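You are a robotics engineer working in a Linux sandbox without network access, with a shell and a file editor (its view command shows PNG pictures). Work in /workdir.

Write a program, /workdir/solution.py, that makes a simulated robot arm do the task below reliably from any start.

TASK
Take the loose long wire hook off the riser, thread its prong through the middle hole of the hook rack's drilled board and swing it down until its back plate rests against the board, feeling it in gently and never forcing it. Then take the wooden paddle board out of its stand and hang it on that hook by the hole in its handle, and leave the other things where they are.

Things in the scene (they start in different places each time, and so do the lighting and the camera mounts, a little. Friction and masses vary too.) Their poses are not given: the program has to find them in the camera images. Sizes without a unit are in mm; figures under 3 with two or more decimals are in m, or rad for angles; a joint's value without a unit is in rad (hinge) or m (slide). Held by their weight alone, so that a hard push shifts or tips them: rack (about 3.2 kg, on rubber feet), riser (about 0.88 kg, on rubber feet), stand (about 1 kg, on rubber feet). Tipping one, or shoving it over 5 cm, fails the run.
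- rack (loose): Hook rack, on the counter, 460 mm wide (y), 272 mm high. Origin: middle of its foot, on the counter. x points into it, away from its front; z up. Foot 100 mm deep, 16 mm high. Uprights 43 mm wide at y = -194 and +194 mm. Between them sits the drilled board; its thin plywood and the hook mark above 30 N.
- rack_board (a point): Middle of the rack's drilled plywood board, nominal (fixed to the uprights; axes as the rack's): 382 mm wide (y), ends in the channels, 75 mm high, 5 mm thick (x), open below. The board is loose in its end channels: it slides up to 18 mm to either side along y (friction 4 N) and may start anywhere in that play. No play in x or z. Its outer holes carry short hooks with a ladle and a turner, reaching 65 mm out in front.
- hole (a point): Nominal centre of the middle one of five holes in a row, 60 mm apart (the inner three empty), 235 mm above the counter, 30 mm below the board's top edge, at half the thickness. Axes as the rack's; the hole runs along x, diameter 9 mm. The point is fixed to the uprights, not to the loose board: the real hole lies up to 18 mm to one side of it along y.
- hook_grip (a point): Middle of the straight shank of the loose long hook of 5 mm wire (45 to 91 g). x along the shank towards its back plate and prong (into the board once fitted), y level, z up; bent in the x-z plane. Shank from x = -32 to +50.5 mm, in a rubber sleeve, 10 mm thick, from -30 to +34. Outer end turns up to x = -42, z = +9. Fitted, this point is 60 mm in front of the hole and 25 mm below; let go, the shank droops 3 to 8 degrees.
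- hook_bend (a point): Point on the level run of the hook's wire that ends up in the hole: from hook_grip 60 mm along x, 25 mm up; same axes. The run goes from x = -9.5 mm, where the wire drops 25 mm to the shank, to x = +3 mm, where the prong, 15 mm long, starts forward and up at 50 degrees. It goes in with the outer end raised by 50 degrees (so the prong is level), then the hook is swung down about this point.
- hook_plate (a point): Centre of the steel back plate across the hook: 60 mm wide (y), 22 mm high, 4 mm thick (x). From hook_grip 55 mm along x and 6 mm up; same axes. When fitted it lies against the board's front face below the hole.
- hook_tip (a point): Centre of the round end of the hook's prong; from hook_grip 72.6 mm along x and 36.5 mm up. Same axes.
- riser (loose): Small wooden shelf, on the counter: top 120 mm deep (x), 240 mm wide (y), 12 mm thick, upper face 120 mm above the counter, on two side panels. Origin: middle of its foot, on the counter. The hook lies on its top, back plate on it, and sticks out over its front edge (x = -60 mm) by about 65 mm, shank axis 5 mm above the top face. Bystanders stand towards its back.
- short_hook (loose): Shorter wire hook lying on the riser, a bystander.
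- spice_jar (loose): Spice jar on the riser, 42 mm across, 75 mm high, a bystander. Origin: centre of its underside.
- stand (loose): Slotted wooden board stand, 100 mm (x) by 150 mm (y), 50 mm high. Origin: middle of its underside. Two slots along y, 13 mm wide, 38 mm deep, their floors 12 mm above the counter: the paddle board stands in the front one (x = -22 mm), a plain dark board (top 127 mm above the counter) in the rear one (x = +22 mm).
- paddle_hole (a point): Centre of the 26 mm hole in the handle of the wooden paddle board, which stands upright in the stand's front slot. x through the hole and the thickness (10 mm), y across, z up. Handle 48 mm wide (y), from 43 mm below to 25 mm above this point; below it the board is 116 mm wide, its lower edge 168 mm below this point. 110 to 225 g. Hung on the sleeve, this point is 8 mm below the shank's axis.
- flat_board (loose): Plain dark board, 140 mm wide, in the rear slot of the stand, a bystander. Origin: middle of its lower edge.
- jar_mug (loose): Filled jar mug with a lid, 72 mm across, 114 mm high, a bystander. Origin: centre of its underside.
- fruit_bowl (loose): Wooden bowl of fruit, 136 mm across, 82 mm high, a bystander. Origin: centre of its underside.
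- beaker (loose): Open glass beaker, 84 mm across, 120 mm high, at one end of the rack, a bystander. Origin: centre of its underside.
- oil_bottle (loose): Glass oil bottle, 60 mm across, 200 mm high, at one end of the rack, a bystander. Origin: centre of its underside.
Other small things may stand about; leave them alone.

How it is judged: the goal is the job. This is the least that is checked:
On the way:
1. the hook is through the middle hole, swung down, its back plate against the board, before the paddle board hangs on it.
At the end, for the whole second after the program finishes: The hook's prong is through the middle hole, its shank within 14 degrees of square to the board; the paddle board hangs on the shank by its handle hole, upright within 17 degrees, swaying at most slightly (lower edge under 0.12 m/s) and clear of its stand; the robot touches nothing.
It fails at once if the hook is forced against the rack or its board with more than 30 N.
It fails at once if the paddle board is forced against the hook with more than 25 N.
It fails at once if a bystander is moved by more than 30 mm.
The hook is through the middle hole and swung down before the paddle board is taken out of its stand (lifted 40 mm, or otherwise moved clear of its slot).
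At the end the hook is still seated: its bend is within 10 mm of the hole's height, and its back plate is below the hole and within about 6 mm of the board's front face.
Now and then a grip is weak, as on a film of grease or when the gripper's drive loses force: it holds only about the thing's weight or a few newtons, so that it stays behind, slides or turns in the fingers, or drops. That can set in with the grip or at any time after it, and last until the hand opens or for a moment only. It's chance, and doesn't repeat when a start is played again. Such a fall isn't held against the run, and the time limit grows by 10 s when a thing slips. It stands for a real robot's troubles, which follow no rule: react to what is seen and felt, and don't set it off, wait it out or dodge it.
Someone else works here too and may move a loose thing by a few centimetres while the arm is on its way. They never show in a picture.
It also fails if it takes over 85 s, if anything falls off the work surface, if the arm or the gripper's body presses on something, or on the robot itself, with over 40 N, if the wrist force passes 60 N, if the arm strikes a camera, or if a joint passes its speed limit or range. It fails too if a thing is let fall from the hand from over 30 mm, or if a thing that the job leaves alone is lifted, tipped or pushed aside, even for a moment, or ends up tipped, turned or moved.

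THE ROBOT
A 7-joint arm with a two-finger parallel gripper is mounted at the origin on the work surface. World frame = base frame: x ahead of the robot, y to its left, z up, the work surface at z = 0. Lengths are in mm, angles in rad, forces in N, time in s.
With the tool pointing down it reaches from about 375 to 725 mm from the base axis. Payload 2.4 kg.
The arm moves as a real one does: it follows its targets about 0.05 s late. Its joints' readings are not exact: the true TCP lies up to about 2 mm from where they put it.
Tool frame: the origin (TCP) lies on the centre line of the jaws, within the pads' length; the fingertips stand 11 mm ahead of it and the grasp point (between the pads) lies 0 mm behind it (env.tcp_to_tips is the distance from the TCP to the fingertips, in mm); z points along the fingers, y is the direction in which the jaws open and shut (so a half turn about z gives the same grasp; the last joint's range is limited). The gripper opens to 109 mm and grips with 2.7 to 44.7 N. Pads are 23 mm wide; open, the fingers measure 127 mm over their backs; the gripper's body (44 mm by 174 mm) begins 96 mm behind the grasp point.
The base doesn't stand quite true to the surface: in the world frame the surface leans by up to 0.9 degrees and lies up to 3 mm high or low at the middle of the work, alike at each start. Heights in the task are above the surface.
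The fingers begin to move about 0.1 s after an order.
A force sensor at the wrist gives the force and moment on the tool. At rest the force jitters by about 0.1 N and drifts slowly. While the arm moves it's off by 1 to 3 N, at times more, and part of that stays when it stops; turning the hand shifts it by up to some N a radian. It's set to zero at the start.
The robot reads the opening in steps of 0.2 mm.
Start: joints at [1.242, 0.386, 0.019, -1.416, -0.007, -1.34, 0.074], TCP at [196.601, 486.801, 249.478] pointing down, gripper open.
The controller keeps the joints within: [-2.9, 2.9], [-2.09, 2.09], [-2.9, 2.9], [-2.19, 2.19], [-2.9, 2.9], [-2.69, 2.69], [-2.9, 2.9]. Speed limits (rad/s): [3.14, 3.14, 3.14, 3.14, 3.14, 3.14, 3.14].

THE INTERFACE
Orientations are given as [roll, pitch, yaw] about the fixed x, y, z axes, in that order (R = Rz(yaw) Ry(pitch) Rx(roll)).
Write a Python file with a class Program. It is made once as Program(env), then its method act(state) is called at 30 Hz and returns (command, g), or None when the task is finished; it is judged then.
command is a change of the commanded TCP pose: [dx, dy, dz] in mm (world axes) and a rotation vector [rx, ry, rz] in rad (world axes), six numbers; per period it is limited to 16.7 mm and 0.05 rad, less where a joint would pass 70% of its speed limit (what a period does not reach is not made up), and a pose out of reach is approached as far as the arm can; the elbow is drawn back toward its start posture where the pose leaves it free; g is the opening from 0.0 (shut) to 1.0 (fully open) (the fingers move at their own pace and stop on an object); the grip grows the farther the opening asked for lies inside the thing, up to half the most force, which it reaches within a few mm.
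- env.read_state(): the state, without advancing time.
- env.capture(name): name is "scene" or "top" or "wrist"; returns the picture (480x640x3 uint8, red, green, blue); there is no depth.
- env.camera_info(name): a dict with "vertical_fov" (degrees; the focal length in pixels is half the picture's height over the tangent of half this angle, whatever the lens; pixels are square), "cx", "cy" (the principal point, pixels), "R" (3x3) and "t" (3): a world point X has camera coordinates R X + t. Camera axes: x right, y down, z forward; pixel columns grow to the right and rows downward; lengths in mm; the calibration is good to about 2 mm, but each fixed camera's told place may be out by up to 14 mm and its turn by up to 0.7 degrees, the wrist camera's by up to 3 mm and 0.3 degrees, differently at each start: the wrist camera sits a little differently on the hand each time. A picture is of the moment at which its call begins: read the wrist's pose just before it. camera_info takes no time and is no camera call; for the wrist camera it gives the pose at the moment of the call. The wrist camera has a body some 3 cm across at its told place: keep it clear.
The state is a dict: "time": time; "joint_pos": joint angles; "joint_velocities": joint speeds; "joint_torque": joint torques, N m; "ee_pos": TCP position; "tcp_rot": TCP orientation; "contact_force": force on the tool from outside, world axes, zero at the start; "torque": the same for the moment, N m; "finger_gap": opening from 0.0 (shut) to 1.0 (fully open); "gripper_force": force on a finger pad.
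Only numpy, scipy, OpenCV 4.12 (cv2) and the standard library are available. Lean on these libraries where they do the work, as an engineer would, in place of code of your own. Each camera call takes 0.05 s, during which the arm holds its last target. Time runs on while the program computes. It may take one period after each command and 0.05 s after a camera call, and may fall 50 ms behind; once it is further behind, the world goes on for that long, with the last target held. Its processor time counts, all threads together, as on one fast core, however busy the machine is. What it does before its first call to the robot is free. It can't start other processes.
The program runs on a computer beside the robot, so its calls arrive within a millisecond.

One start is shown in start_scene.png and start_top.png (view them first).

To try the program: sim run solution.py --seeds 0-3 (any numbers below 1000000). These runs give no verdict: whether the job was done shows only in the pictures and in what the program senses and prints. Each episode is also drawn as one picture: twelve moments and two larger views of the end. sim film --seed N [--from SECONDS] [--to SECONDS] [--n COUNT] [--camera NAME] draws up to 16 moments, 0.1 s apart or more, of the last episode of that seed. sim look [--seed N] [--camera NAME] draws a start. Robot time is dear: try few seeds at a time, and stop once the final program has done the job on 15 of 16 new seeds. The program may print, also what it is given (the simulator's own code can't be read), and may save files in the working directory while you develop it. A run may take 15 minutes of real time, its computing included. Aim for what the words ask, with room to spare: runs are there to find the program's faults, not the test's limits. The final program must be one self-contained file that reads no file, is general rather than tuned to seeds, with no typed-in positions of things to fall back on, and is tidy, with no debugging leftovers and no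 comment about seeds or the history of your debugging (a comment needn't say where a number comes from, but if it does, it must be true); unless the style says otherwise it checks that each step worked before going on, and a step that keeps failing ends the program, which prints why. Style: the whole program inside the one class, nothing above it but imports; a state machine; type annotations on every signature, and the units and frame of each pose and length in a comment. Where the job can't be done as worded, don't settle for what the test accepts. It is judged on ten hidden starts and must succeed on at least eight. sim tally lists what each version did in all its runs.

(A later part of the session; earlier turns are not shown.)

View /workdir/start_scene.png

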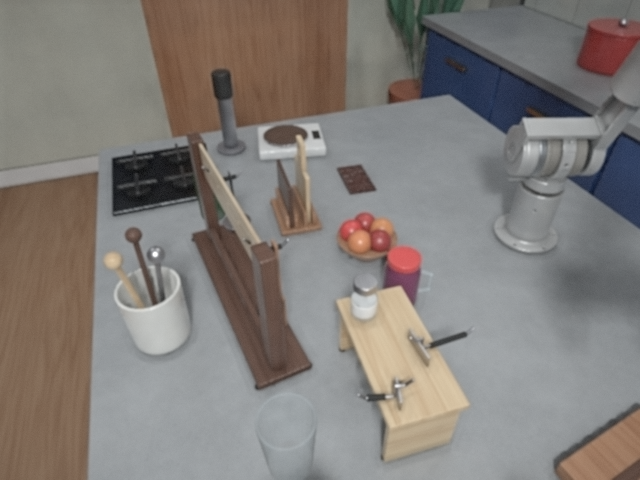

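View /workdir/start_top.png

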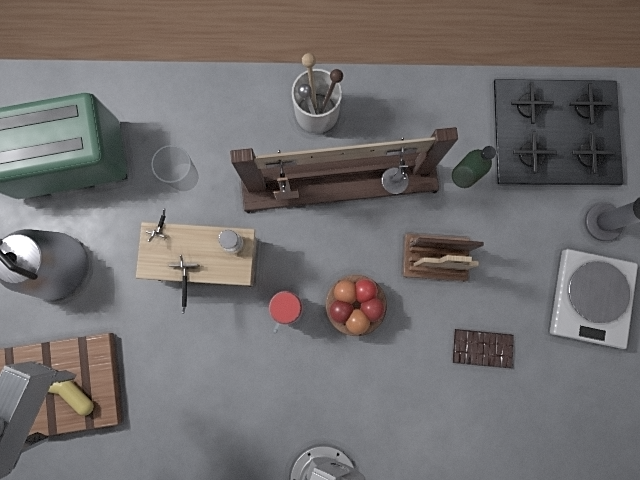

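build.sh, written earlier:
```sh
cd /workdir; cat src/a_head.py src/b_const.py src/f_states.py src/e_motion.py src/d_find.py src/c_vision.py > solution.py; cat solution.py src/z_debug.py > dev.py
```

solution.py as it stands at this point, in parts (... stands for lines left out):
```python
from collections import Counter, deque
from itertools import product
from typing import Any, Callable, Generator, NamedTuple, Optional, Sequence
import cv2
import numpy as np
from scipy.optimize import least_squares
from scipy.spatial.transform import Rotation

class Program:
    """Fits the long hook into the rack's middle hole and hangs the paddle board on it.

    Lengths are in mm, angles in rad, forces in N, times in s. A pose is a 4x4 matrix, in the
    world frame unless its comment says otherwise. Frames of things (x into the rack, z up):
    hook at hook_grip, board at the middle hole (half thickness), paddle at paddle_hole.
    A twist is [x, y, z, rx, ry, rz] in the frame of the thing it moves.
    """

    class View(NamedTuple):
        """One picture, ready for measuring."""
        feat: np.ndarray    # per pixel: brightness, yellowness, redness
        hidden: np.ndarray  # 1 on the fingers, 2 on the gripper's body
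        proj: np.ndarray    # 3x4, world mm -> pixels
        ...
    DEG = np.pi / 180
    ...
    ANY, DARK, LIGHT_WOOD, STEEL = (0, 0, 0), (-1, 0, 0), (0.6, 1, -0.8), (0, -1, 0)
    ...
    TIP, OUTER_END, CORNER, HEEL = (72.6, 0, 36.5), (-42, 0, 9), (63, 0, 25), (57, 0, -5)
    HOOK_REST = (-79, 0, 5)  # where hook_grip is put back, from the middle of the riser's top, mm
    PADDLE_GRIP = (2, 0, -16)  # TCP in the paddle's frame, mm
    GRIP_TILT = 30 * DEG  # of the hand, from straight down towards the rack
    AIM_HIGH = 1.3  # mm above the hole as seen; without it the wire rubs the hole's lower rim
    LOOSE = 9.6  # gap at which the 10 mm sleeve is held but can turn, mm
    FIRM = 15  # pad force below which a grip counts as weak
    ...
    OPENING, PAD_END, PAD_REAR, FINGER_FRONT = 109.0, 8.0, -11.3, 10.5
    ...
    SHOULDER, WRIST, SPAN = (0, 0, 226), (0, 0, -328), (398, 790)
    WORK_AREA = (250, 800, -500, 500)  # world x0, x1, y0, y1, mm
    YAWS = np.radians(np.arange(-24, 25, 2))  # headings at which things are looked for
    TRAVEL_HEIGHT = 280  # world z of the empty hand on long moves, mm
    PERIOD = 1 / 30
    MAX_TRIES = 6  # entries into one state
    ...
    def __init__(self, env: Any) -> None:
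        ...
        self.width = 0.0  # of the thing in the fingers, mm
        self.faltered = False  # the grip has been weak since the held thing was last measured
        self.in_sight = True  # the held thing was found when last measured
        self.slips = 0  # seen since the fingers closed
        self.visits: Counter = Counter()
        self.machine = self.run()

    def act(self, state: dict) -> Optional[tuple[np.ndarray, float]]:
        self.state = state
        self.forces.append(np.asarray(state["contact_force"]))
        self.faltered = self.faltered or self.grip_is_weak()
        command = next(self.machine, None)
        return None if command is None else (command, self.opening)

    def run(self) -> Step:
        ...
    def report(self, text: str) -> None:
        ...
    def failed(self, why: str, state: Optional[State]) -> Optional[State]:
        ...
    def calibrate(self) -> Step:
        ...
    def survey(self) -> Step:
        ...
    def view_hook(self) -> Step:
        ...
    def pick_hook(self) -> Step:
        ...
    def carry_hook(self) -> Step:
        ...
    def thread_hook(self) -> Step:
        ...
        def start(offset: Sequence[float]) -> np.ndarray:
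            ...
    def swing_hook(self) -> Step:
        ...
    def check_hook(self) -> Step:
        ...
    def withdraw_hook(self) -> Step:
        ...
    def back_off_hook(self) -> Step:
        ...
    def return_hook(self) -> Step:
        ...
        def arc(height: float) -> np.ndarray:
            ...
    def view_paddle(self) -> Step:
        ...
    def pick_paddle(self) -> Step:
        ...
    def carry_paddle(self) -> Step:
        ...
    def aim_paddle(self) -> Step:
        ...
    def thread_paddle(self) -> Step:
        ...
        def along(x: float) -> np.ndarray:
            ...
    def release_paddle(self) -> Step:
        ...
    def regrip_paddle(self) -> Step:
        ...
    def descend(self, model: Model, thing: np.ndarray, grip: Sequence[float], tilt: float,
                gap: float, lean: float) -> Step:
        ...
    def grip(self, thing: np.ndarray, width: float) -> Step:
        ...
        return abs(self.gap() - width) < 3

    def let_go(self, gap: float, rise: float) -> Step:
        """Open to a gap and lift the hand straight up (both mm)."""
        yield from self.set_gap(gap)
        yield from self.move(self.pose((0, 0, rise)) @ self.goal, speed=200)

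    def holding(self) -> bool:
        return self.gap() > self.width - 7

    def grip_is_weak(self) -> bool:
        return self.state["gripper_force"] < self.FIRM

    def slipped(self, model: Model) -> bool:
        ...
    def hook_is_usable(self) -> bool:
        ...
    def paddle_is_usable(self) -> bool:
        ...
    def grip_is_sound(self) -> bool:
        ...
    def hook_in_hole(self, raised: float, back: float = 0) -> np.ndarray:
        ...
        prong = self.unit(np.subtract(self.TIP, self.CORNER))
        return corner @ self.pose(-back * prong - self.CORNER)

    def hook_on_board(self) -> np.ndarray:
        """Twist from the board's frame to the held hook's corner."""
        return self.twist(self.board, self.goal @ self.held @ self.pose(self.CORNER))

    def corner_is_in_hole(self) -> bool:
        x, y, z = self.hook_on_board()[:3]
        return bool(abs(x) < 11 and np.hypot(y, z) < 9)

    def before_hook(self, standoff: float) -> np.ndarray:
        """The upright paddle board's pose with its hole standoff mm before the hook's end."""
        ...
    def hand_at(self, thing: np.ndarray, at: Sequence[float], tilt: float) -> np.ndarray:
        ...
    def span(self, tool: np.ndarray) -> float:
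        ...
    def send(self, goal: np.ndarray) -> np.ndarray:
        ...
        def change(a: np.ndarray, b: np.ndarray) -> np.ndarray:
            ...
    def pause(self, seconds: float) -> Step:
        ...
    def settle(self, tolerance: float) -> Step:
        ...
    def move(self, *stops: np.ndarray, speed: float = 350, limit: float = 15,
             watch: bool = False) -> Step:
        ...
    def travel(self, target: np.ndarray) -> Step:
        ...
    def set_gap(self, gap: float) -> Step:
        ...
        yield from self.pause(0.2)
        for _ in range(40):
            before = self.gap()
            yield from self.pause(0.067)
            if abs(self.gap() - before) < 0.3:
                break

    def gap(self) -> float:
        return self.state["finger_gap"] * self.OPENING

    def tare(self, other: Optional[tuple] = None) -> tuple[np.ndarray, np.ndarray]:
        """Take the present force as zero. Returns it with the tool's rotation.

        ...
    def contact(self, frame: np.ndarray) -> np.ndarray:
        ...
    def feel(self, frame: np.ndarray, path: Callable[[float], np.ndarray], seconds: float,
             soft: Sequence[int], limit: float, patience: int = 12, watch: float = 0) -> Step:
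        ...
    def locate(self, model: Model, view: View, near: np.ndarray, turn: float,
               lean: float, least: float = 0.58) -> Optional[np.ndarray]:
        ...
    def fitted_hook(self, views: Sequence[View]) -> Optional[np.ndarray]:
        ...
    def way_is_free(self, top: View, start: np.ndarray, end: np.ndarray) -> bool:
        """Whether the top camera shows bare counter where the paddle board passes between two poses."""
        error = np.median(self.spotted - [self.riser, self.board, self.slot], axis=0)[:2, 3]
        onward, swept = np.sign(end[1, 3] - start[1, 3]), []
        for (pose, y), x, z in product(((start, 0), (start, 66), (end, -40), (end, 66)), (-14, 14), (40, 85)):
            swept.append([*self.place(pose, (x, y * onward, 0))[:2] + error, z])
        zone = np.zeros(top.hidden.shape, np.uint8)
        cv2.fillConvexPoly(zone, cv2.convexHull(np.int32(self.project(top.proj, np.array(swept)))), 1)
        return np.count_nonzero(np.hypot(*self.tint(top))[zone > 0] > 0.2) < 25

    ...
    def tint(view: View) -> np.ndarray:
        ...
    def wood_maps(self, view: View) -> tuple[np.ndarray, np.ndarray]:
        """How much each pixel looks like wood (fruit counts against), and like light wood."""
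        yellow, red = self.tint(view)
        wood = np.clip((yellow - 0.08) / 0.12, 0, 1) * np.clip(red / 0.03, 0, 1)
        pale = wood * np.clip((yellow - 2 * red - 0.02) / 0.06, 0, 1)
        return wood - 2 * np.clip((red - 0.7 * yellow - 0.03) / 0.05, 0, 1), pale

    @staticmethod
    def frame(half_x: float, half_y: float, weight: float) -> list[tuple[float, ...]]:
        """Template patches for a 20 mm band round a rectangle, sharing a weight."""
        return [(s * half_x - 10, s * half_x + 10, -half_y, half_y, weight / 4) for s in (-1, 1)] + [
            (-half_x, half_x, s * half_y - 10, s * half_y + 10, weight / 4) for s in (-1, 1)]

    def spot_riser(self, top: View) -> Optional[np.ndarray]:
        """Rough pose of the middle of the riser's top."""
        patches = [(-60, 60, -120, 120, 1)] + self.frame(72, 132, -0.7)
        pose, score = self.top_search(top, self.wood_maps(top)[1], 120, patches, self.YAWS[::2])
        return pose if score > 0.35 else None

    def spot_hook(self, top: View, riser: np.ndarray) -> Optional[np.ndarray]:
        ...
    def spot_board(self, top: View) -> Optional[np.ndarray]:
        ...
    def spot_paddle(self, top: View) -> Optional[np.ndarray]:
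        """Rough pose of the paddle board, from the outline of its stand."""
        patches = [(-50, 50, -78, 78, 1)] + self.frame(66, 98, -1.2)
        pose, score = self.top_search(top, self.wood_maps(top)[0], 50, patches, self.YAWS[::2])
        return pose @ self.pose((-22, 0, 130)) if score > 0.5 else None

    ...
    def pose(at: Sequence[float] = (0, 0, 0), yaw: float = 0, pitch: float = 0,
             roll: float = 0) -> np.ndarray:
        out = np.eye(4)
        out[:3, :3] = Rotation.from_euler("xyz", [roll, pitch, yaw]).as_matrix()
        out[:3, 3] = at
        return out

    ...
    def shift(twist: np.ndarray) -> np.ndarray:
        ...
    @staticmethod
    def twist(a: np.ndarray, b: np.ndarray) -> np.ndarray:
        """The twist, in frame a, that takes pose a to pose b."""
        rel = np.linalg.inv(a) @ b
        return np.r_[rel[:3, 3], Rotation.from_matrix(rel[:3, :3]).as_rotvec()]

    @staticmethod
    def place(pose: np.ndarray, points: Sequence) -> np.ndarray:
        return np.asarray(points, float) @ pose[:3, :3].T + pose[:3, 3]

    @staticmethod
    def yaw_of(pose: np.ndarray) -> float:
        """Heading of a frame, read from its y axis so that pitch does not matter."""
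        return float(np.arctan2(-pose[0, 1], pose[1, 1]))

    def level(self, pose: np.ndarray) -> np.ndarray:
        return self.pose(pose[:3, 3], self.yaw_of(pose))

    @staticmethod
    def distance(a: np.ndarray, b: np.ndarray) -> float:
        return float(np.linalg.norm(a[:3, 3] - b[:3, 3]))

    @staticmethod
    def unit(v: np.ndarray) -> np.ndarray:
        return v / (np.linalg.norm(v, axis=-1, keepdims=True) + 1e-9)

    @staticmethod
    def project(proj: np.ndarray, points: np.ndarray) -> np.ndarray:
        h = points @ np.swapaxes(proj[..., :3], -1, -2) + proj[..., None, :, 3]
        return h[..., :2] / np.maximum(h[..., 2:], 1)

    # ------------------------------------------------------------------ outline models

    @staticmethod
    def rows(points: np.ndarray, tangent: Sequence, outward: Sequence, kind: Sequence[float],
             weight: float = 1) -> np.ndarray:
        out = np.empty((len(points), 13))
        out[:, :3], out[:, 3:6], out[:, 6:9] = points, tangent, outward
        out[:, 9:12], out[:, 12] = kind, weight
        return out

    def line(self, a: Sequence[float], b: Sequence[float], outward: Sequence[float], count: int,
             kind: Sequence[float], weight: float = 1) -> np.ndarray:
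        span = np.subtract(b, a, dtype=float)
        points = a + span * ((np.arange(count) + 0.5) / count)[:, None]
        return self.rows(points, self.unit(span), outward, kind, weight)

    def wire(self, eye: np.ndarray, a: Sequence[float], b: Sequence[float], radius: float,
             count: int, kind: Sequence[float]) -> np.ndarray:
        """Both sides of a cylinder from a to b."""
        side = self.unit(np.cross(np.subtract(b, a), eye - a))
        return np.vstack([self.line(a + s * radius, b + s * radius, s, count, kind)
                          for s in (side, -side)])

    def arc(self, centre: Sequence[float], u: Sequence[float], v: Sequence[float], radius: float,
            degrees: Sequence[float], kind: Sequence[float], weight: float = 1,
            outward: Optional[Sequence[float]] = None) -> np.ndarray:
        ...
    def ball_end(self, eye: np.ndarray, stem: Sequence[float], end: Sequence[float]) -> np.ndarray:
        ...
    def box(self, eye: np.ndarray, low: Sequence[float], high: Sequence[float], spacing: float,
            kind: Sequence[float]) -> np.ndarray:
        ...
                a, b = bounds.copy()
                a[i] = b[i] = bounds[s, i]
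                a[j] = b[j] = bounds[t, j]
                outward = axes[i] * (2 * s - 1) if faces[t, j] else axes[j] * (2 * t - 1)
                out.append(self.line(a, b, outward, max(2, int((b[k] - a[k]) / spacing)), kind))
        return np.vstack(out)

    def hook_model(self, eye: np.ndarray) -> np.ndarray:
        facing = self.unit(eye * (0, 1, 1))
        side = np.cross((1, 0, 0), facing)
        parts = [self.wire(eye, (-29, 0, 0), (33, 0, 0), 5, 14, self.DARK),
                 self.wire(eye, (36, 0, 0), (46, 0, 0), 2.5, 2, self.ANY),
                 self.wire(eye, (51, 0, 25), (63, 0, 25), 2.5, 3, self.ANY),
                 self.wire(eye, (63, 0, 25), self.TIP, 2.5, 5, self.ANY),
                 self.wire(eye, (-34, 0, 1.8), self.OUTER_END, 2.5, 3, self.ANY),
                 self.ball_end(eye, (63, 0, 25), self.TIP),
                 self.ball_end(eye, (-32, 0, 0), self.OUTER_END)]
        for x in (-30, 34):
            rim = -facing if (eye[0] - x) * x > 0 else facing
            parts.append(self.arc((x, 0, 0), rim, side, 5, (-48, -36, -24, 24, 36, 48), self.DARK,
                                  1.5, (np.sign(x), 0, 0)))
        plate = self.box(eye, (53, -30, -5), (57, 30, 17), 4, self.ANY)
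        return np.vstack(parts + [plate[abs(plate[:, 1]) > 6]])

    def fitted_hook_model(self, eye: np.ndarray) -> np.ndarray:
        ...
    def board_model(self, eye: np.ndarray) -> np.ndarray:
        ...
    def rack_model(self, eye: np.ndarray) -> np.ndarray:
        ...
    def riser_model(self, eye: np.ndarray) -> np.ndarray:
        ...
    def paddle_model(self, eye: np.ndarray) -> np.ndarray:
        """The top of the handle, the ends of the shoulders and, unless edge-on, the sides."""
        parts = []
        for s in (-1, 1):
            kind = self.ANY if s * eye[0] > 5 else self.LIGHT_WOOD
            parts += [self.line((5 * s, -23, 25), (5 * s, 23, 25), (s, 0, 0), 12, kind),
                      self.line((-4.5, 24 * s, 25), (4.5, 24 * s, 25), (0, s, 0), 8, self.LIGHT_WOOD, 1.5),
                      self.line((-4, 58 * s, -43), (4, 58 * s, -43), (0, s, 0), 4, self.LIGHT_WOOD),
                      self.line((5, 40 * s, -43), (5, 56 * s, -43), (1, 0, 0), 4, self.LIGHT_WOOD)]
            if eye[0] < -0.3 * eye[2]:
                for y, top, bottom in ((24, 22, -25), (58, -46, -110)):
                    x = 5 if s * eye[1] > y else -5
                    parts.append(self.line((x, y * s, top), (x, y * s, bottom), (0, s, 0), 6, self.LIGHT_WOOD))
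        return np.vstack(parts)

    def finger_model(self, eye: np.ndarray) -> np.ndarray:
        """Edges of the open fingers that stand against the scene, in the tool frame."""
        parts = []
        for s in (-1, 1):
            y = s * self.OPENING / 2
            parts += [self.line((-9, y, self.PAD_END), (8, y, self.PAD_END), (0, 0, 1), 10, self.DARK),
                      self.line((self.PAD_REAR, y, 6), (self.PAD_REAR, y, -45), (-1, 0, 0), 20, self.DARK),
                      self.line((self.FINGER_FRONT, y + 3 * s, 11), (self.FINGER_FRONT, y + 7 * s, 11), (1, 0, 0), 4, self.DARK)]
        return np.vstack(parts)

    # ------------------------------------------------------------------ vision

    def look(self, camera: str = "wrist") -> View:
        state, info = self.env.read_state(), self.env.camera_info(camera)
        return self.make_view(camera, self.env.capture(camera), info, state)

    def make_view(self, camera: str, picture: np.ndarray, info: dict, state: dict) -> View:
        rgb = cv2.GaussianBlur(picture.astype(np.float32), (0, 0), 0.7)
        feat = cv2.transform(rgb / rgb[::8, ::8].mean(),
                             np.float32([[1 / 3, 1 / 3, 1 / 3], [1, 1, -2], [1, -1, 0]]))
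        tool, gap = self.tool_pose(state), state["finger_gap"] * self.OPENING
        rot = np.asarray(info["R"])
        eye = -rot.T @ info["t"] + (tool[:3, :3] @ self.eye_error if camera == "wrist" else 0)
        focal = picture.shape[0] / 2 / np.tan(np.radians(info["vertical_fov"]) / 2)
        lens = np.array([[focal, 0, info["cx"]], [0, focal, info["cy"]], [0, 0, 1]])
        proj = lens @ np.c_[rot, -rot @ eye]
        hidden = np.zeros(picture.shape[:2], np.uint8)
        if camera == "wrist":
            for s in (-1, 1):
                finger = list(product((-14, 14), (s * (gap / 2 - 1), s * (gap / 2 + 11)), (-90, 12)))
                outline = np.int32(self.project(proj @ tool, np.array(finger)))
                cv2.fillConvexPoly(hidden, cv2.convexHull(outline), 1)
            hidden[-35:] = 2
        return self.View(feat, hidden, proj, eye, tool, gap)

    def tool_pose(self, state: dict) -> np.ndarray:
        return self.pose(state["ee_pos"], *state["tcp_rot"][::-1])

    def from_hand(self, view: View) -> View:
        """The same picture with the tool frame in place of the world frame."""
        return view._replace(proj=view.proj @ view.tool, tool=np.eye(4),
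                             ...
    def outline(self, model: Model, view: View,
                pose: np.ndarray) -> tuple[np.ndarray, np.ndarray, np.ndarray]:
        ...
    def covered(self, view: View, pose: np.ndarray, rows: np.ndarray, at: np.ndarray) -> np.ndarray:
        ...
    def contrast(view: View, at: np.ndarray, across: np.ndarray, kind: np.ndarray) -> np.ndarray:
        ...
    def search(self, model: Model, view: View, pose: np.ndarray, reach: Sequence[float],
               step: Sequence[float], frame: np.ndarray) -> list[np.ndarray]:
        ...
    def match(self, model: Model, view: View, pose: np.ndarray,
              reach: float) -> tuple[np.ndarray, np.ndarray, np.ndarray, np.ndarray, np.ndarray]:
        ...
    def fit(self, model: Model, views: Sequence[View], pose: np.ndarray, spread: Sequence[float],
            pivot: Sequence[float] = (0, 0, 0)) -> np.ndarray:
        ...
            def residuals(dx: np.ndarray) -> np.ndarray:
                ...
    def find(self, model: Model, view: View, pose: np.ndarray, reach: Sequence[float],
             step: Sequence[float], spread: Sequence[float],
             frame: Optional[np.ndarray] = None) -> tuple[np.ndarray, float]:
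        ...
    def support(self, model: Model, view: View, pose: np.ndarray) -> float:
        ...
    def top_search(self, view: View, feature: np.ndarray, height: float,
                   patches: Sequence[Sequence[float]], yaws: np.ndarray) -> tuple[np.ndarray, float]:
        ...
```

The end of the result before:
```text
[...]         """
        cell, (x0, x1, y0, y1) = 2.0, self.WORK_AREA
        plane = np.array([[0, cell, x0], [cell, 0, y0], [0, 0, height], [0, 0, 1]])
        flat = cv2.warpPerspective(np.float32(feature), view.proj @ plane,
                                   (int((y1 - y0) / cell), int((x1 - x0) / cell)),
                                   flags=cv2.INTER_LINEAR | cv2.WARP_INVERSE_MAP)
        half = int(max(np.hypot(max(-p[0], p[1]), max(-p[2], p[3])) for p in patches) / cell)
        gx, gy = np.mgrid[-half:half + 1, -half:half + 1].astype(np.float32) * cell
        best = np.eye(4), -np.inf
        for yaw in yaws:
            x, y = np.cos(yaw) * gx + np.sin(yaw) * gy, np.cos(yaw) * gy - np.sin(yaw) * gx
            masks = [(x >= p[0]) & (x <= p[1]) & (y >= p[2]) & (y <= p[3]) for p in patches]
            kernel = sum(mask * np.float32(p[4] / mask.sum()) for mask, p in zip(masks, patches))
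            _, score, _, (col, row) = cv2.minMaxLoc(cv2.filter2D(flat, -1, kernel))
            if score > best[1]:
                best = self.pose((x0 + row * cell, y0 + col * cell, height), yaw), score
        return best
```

```bash
cd /workdir && cat > t.py <<'EOF'
import glob
files={f:open(f).read() for f in glob.glob('src/[a-f]_*.py')}
def R(a,b):
    hits=[f for f in files if a in files[f]]
    assert len(hits)==1 and files[hits[0]].count(a)==1,(a,hits)
    files[hits[0]]=files[hits[0]].replace(a,b)
def doc(sig_end,text):
    R(sig_end+"\n", sig_end+'\n        """'+text+'"""\n')
R("""    A twist is [x, y, z, rx, ry, rz] in the frame of the thing it moves.
""","""    A twist is [x, y, z, rx, ry, rz] in the frame of the thing it moves, and a literal point or
    offset is in mm in the frame of the thing it is applied to.
""")
R("""                    parts.append(self.line((x, y * s, top), (x, y * s, bottom), (0, s, 0), 6, self.LIGHT_WOOD))
""","""                    parts.append(self.line((x, y * s, top), (x, y * s, bottom), (0, s, 0), 6,
                                           self.LIGHT_WOOD))
""")
R("""            y = s * self.OPENING / 2
""","""            y, front = s * self.OPENING / 2, self.FINGER_FRONT
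""")
R("self.line((self.FINGER_FRONT, y + 3 * s, 11), (self.FINGER_FRONT, y + 7 * s, 11), (1, 0, 0), 4, self.DARK)]","self.line((front, y + 3 * s, 11), (front, y + 7 * s, 11), (1, 0, 0), 4, self.DARK)]")
R("def frame(half_x","def band(half_x")
R("self.frame(72","self.band(72")
R("self.frame(66","self.band(66")
R("""        error = np.median(self.spotted""","""        # The top camera's offset (world mm), from where it and the wrist camera placed the things.
        error = np.median(self.spotted""")
R('''"""Rough pose of the paddle board, from the outline of its stand."""''','''"""Rough pose of the paddle board, from its stand's top (130 mm below the handle's hole)."""''')
doc("             roll: float = 0) -> np.ndarray:","The pose at a point (mm) with a turn about the fixed x, y and z axes, in that order.")
doc("    def place(pose: np.ndarray, points: Sequence) -> np.ndarray:","Points (mm) of a pose's own frame, in the frame the pose is given in.")
doc("    def level(self, pose: np.ndarray) -> np.ndarray:","The pose with its place and heading but no lean.")
doc("    def distance(a: np.ndarray, b: np.ndarray) -> float:","Between the origins of two poses, mm.")
doc("    def project(proj: np.ndarray, points: np.ndarray) -> np.ndarray:","Pixels of points (mm) under a 3x4 projection or a stack of them.")
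doc("             weight: float = 1) -> np.ndarray:\n        out = np.empty((len(points), 13))".split("\n")[0] if False else "tangent: Sequence, outward: Sequence, kind: Sequence[float],\n             weight: float = 1) -> np.ndarray:","Samples of an outline, laid out as a Model gives them.")
doc("count: int,\n             kind: Sequence[float], weight: float = 1) -> np.ndarray:","A straight edge from a to b (mm, the thing's frame).")
doc("    def hook_model(self, eye: np.ndarray) -> np.ndarray:","Sleeve, bare wire and back plate, in the hook's frame.")
doc('    def look(self, camera: str = "wrist") -> View:',"Take a picture, with the poses of that moment.")
doc("info: dict, state: dict) -> View:","Work out a picture's features and projection, and what the gripper hides in it.")
doc("    def gap(self) -> float:","Between the fingers, mm.")
doc("    def holding(self) -> bool:","Whether the gripped thing is still between the fingers.")
doc("    def tool_pose(self, state: dict) -> np.ndarray:","The TCP's pose as the joints read.")
doc("    def corner_is_in_hole(self) -> bool:","Whether the held hook's corner is where the middle hole is.")
doc("    def act(self, state: dict) -> Optional[tuple[np.ndarray, float]]:","Run the state machine for one period. The command is in mm and rad, world axes.")
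for f,s in files.items(): open(f,'w').write(s)
EOF
python3 t.py && sh build.sh && python3 -c "
import ast;s=open('solution.py').read();ast.parse(s);print(max(len(l) for l in s.split('\n')),s.count('\n'))" && cat inj.txt && md5sum solution.py && time sim run solution.py --seeds 100-103
```

```text
110 1171
{}
1ef9ad5ff35ac571307ce8df9f1d2d0f  solution.py
seed 100: ran (40.26 s, 0.84 s of it while the program computed)
  peaks (forces smoothed over 0.04 s; joint_speed as a share of its limit): {'wrist_N': 7.18, 'joint_speed': 0.71}
  printed:
     22.4 s: hook fitted
     38.9 s: done: the paddle board hangs on the hook
seed 101: ran (48.76 s, 0.91 s of it while the program computed)
  peaks (forces smoothed over 0.04 s; joint_speed as a share of its limit): {'wrist_N': 6.51, 'joint_speed': 0.51}
  printed:
     24.4 s: hook fitted
     30.5 s: paddle board slipped on lifting; next: regrip_paddle
     47.4 s: done: the paddle board hangs on the hook
seed 102: ran (40.68 s, 1.63 s of it while the program computed)
  peaks (forces smoothed over 0.04 s; joint_speed as a share of its limit): {'wrist_N': 2.19, 'joint_speed': 0.47}; upsets: ['rack was moved 26 mm at 15.8 s']
  printed:
     23.2 s: hook not seen in the middle hole; next: check_hook
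     25.7 s: hook not seen in the middle hole; next: survey
     32.8 s: hook not found on the riser; next: survey
     39.3 s: hook not found on the riser; next: survey
     39.3 s: what is needed next is nowhere to be picked up; giving up
seed 103: ran (43.11 s, 1.69 s of it while the program computed)
  peaks (forces smoothed over 0.04 s; joint_speed as a share of its limit): {'wrist_N': 6.96, 'joint_speed': 0.64}; upsets: ['rack was moved 18 mm at 15.8 s']
  printed:
     25.1 s: hook not seen in the middle hole; next: check_hook
     27.5 s: hook not seen in the middle hole; next: survey
     34.9 s: hook not found on the riser; next: survey
     41.8 s: hook not found on the riser; next: survey
     41.8 s: what is needed next is nowhere to be picked up; giving up
seed 100 drawn, picture: /workdir/pics/film_53_100.png
seed 101 drawn, picture: /workdir/pics/film_53_101.png
seed 102 drawn, picture: /workdir/pics/film_53_102.png
seed 103 drawn, picture: /workdir/pics/film_53_103.png
4 run

real	0m58.972s
user	0m0.020s
sys	0m0.004s
```

View /workdir/pics/film_53_102.png

View /workdir/pics/film_53_103.png

```bash
cd /workdir && cat src/z_debug.py show.py plot.py; sim tally | tail -30
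```

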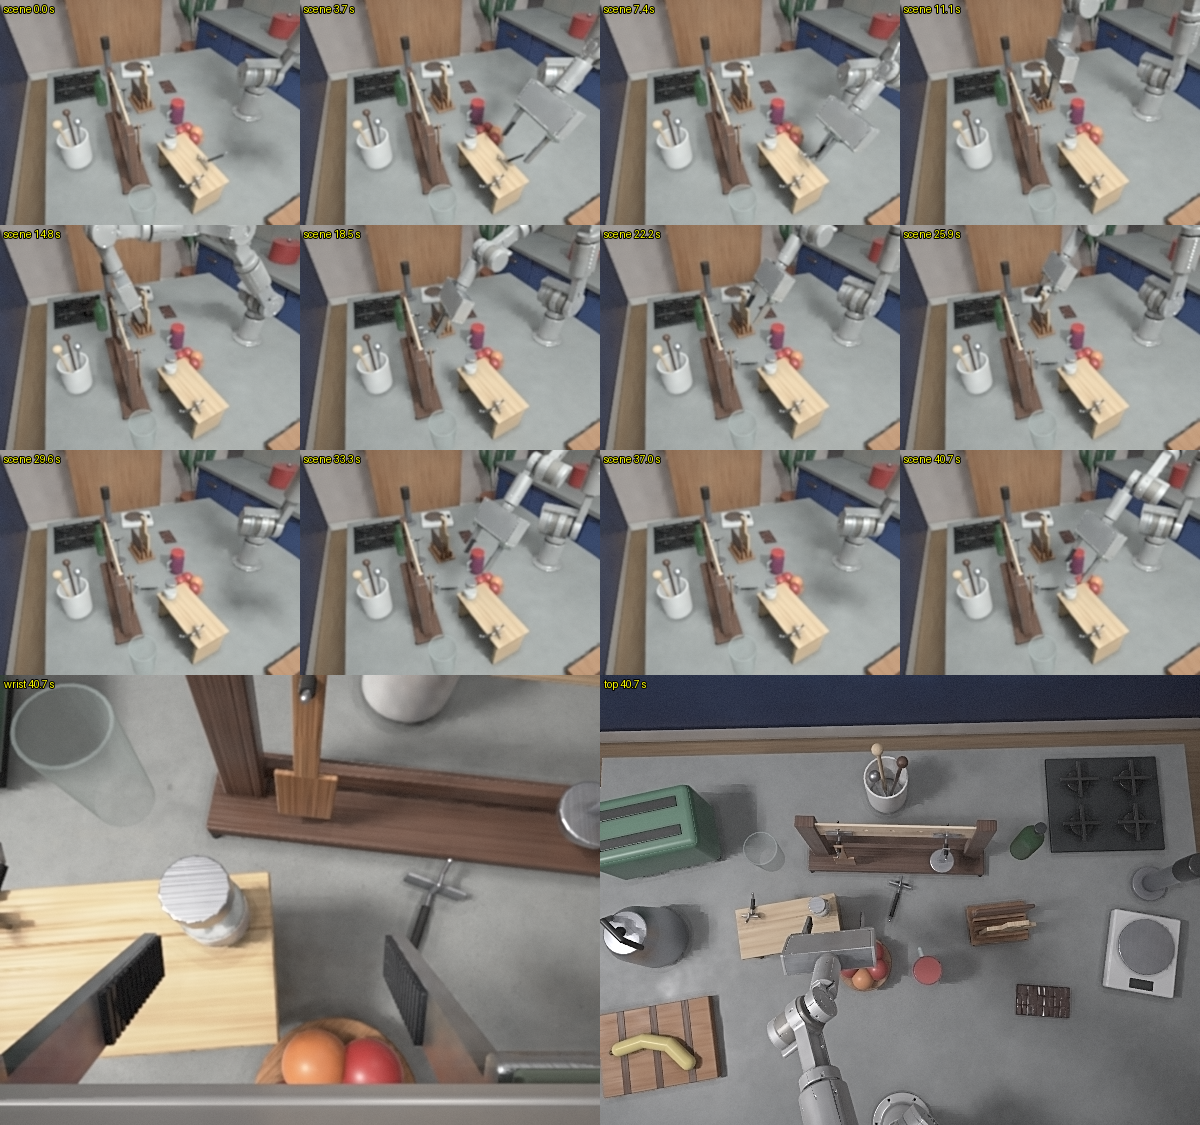

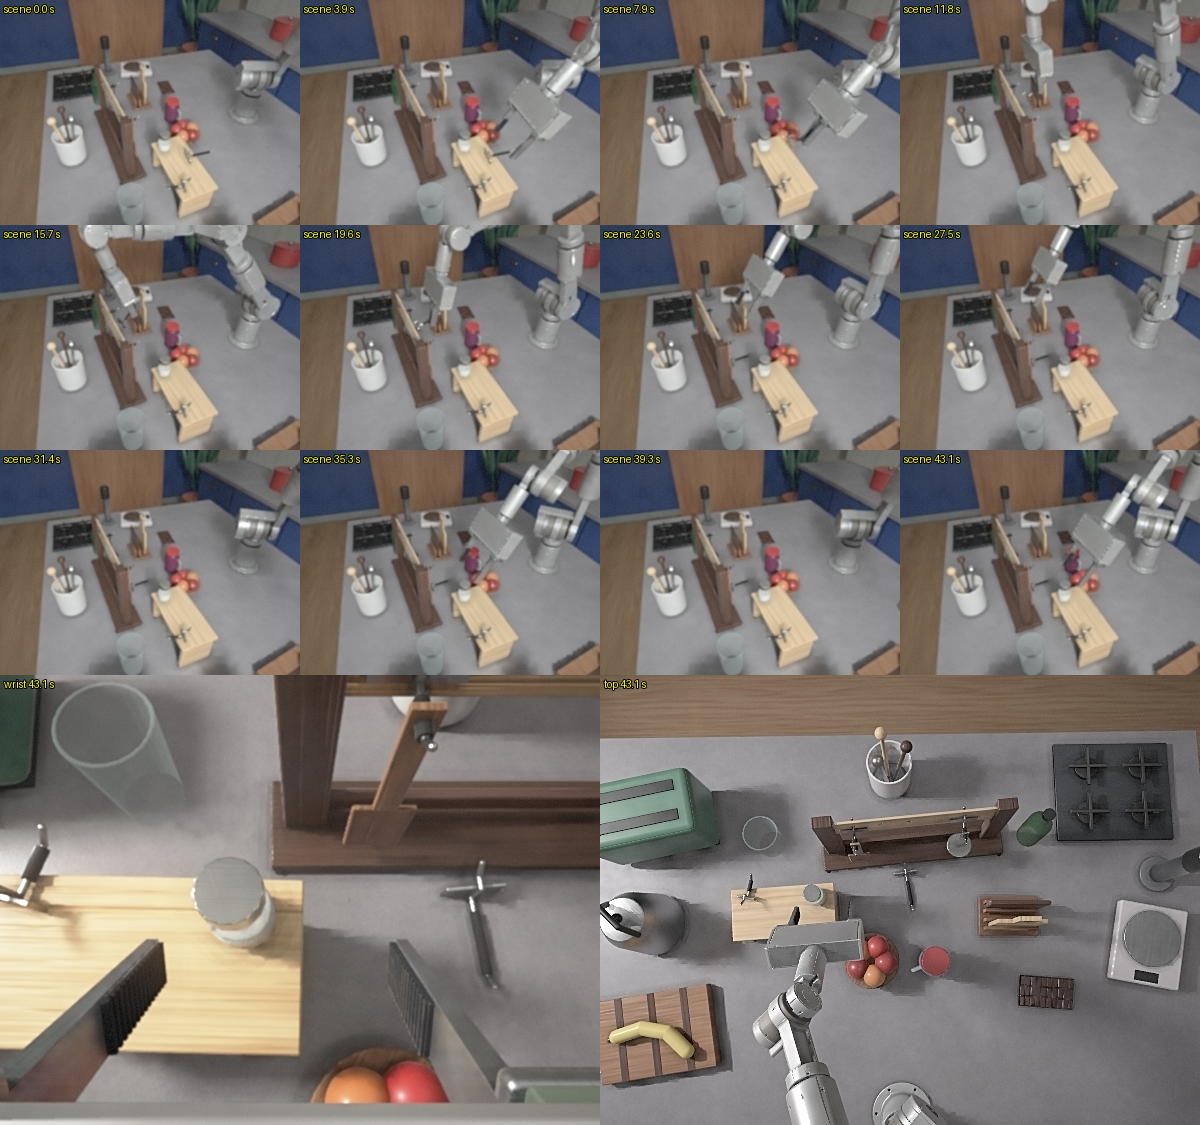

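```text


import pickle, time as _t
np.set_printoptions(precision=2, suppress=True, linewidth=170)
def ps(T):
    return None if T is None else np.round(np.r_[T[:3,3],Rotation.from_matrix(T[:3,:3]).as_euler('xyz',degrees=True)],1)
Base = Program
class Program(Base):
    def __init__(s, env):
        s.pics=[]; s.log=[]; s.fits=[]; s.ids={}; s.key=int(abs(env.camera_info('top')['t'][0])*1e4); s.phase=''; s.lines=[]; s.summary=[]; s.weak=[]
        s.t0=None; s.act_inj=False; s.inj=eval(open('inj.txt').read()).get(s.key)
        print('key', s.key, s.inj); super().__init__(env)
    def make_view(s, c, p, i, st):
        v=super().make_view(c,p,i,st); s.pics.append((c,p,i,st)); s.ids[id(v.feat)]=len(s.pics)-1; return v
    def note(s,m,v,r): s.fits.append((m.__name__,[s.ids[id(v.feat)]],r,v.proj,v.eye,s.state['time'],v.tool))
    def fit(s, m, views, *a, **k):
        r=super().fit(m,views,*a,**k); s.note(m,views[-1],r); s.lv=views[-1]; return r
    def find(s, m, v, *a, **k):
        r=super().find(m,v,*a,**k); s.note(m,v,r[0]); s.sup=r[1]; return r
    def locate(s, m, *a, **k):
        r=super().locate(m,*a,**k)
        s.dbg(f'{m.__name__} {ps(r)} sup={s.sup:.2f}'); return r
    def dbg(s,t):
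        s.lines.append(f"{s.state['time']:5.1f} {t}")
    def report(s,t):
        super().report(t); s.dbg('** '+t)
    def fitted_hook(s,v):
        r=super().fitted_hook(v); h=s.fits[-1][2]; s.note(s.fitted_hook_model,v[0],h)
        s.dbg(f'fitted {ps(r)} sup={[round(s.support(s.fitted_hook_model,x,h),2) for x in v]}'); return r
    def way_is_free(s,*a):
        r=super().way_is_free(*a); s.dbg(f'free {r}'); return r
    def before_hook(s,d):
        s.dbg(f'hook {ps(s.hook)} {s.sup:.2f}'); return super().before_hook(d)
    def slipped(s, m):
        r=super().slipped(m); s.note(m,s.lv,s.held)
        s.dbg(f'held {ps(s.held)} slip={r} sup={s.support(m,s.lv,s.held):.2f}/{s.sup:.2f} gap={s.gap():.1f} gf={s.state["gripper_force"]:.1f}'); return r
    def feel(s, frame, path, *a, **k):
        s.phase='feel'; s.fr=frame; s.pk=0; p0=(np.linalg.inv(frame)@s.goal@s.held)[:3,3]-path(0)[:3,3]
        r=yield from super().feel(frame,path,*a,**k); s.phase=''
        give=(np.linalg.inv(frame)@s.goal@s.held)[:3,3]-path(r)[:3,3]-p0; s.summary.append(f'{r:.2f}/{s.pk:.1f}N/({give[1]:.1f},{give[2]:.1f})')
        s.dbg(f'feel done={r:.2f} give={give} peak={s.pk:.1f} F={s.contact(frame)} frame={ps(frame)[[0,1,2,5]]}'); return r
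    def act(s, st):
        try: r=super().act(st)
        except Exception:
            import traceback; print(traceback.format_exc()); r=None
        if s.opening==0 and st['gripper_force']>15 and s.t0 is None: s.t0=st['time']
        if s.opening>0:
            if s.t0 is not None and s.act_inj: s.inj=None; s.act_inj=False
            s.t0=None
        if r is not None and s.inj and s.inj[0]!='shift' and s.t0 is not None and (s.inj[0]=='p')==s.hook_fitted and s.inj[1]<st['time']-s.t0<s.inj[1]+s.inj[2]:
            s.act_inj=True; r=(r[0],s.inj[3]/109)
        F=s.contact(s.fr) if s.phase else np.zeros(3)
        if s.phase: s.pk=max(s.pk,np.linalg.norm(F))
        s.log.append((st,s.goal,F,s.opening))
        if s.opening==0 and st['gripper_force']<15 and len(s.log)>1 and s.log[-2][0]['gripper_force']>=15: s.weak.append(round(st['time'],1))
        if r is None: print('feel',*s.summary,'weak at',s.weak); open(f'd/l_{s.key}.txt','w').write('\n'.join(s.lines)+'\n')
        if r is None or (st['time']>83 and len(s.log)%60==0): pickle.dump((s.log,s.pics,s.fits,s.eye_error),open(f'd/r_{s.key}.pkl','wb'))
        return r
    def pick_hook(s):
        if s.inj and s.inj[0]=='shift' and s.visits[s.pick_hook]==1:
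            keep=s.riser; s.riser=s.riser@s.pose((-26,0,0)); r=yield from super().pick_hook(); s.riser=keep@s.pose((24,0,0)); s.inj=None
            return r
        return (yield from super().pick_hook())
import pickle,sys,cv2,numpy as np
from solution import Program
from viz import *
P=Program.__new__(Program);log,pics,fits,P.eye_error=pickle.load(open(f'd/r_{sys.argv[1]}.pkl','rb'))
t0,t1=(float(sys.argv[2]),float(sys.argv[3])) if len(sys.argv)>2 else (0,999)
O=[];sc=float(sys.argv[4]) if len(sys.argv)>4 else 1
for k,p in enumerate(pics):
    if not t0<=p[3]['time']<=t1: continue
    o=big(p[1],sc);F=[f for f in fits if f[1][-1]==k]
    for name in {f[0] for f in F}:
        f=[f for f in F if f[0]==name][-1];v=P.make_view(*p)._replace(proj=f[3],eye=f[4],tool=f[6]);draw(P,o,getattr(P,name),v,f[2],sc)
    if sc>1: x=int(300*sc-320);y=int(float(sys.argv[5])*sc-240);o=o[y:y+480,x:x+640].copy()
    cv2.putText(o,f"{k} t={p[3]['time']:.1f}",(5,20),0,.7,(0,0,255),2);O.append(o if len(sys.argv)>2 else cv2.resize(o,(384,288),interpolation=cv2.INTER_AREA))
grid(O,3 if len(sys.argv)>2 else 5)
import pickle,sys,cv2,numpy as np
log=pickle.load(open(f'd/r_{sys.argv[1]}.pkl','rb'))[0]
t=np.array([x[0]['time'] for x in log]);t0,t1=(float(sys.argv[2]),float(sys.argv[3])) if len(sys.argv)>2 else (0,t[-1])
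G=np.array([x[1][:3,3] for x in log]);Gd=(np.roll(G,2,0)+np.roll(G,3,0))/2
rows=[('err x25',np.array([x[0]['ee_pos'] for x in log])-Gd,25),('rawF x12',np.array([x[0]['contact_force'] for x in log]),12),('F x12',np.array([x[2] for x in log]),12),('vel x10',np.gradient(G,axis=0),10),('gap,gf,q4',np.array([[x[0]['finger_gap']*109,x[0]['gripper_force']*4,x[0]['joint_pos'][3]*50] for x in log]),1)]
im=np.full((1250,1900,3),255,np.uint8);X=(t-t0)/(t1-t0)*1900
for s in range(int(t0),int(t1)+1):
    x=int((s-t0)/(t1-t0)*1900);cv2.line(im,(x,0),(x,1250),(225,225,225));cv2.putText(im,str(s),(x,1245),0,.4,0)
for k,(n,d,sc) in enumerate(rows):
  cv2.line(im,(0,125+250*k),(1900,125+250*k),(0,0,0));cv2.putText(im,n,(0,20+250*k),0,.6,0)
  for j,c in enumerate([(0,0,255),(0,160,0),(255,0,0)]): cv2.polylines(im,[np.int32(np.c_[X,125+250*k-np.clip(d[:,j]*sc,-140,140)])],False,c)
cv2.imwrite('p.png',im)
versions 1-1: 1 runs
version 2, p1.py: 1 runs, on seeds 0; peak wrist force 2 N, highest fall 0 mm, largest shift of a thing to be left alone 0 mm
version 3, p2.py: 10 runs, on seeds 1-10; peak wrist force 0 N, highest fall 0 mm, largest shift of a thing to be left alone 0 mm
version 4, dev.py: 5 runs, on seeds 0-4; peak wrist force 8 N, highest fall 1 mm, largest shift of a thing to be left alone 0 mm
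version 5, dev.py: 6 runs, on seeds 5-10; peak wrist force 6 N, highest fall 0 mm, largest shift of a thing to be left alone 0 mm
version 6, dev.py: 3 runs, on seeds 7-9; peak wrist force 7 N, highest fall 1 mm, largest shift of a thing to be left alone 0 mm
version 7, dev.py: 3 runs, on seeds 1-3; peak wrist force 6 N, highest fall 125 mm, largest shift of a thing to be left alone 2 mm
version 8, dev.py: 3 runs, on seeds 1-3; peak wrist force 15 N, highest fall 0 mm, largest shift of a thing to be left alone 11 mm
version 9, dev.py: 4 runs, on seeds 1-4; peak wrist force 6 N, highest fall 8 mm, largest shift of a thing to be left alone 11 mm
version 10, dev.py: 4 runs, on seeds 3-6; peak wrist force 7 N, highest fall 115 mm, largest shift of a thing to be left alone 0 mm
version 11, dev.py: 6 runs, on seeds 11-16; peak wrist force 7 N, highest fall 1 mm, largest shift of a thing to be left alone 0 mm
version 12, dev.py: 3 runs, on seeds 11,14-15; peak wrist force 7 N, highest fall 15 mm, largest shift of a thing to be left alone 0 mm
version 13, solution.py as it stands: 4 runs, on seeds 100-103; peak wrist force 7 N, highest fall 160 mm, largest shift of a thing to be left alone 0 mm
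```

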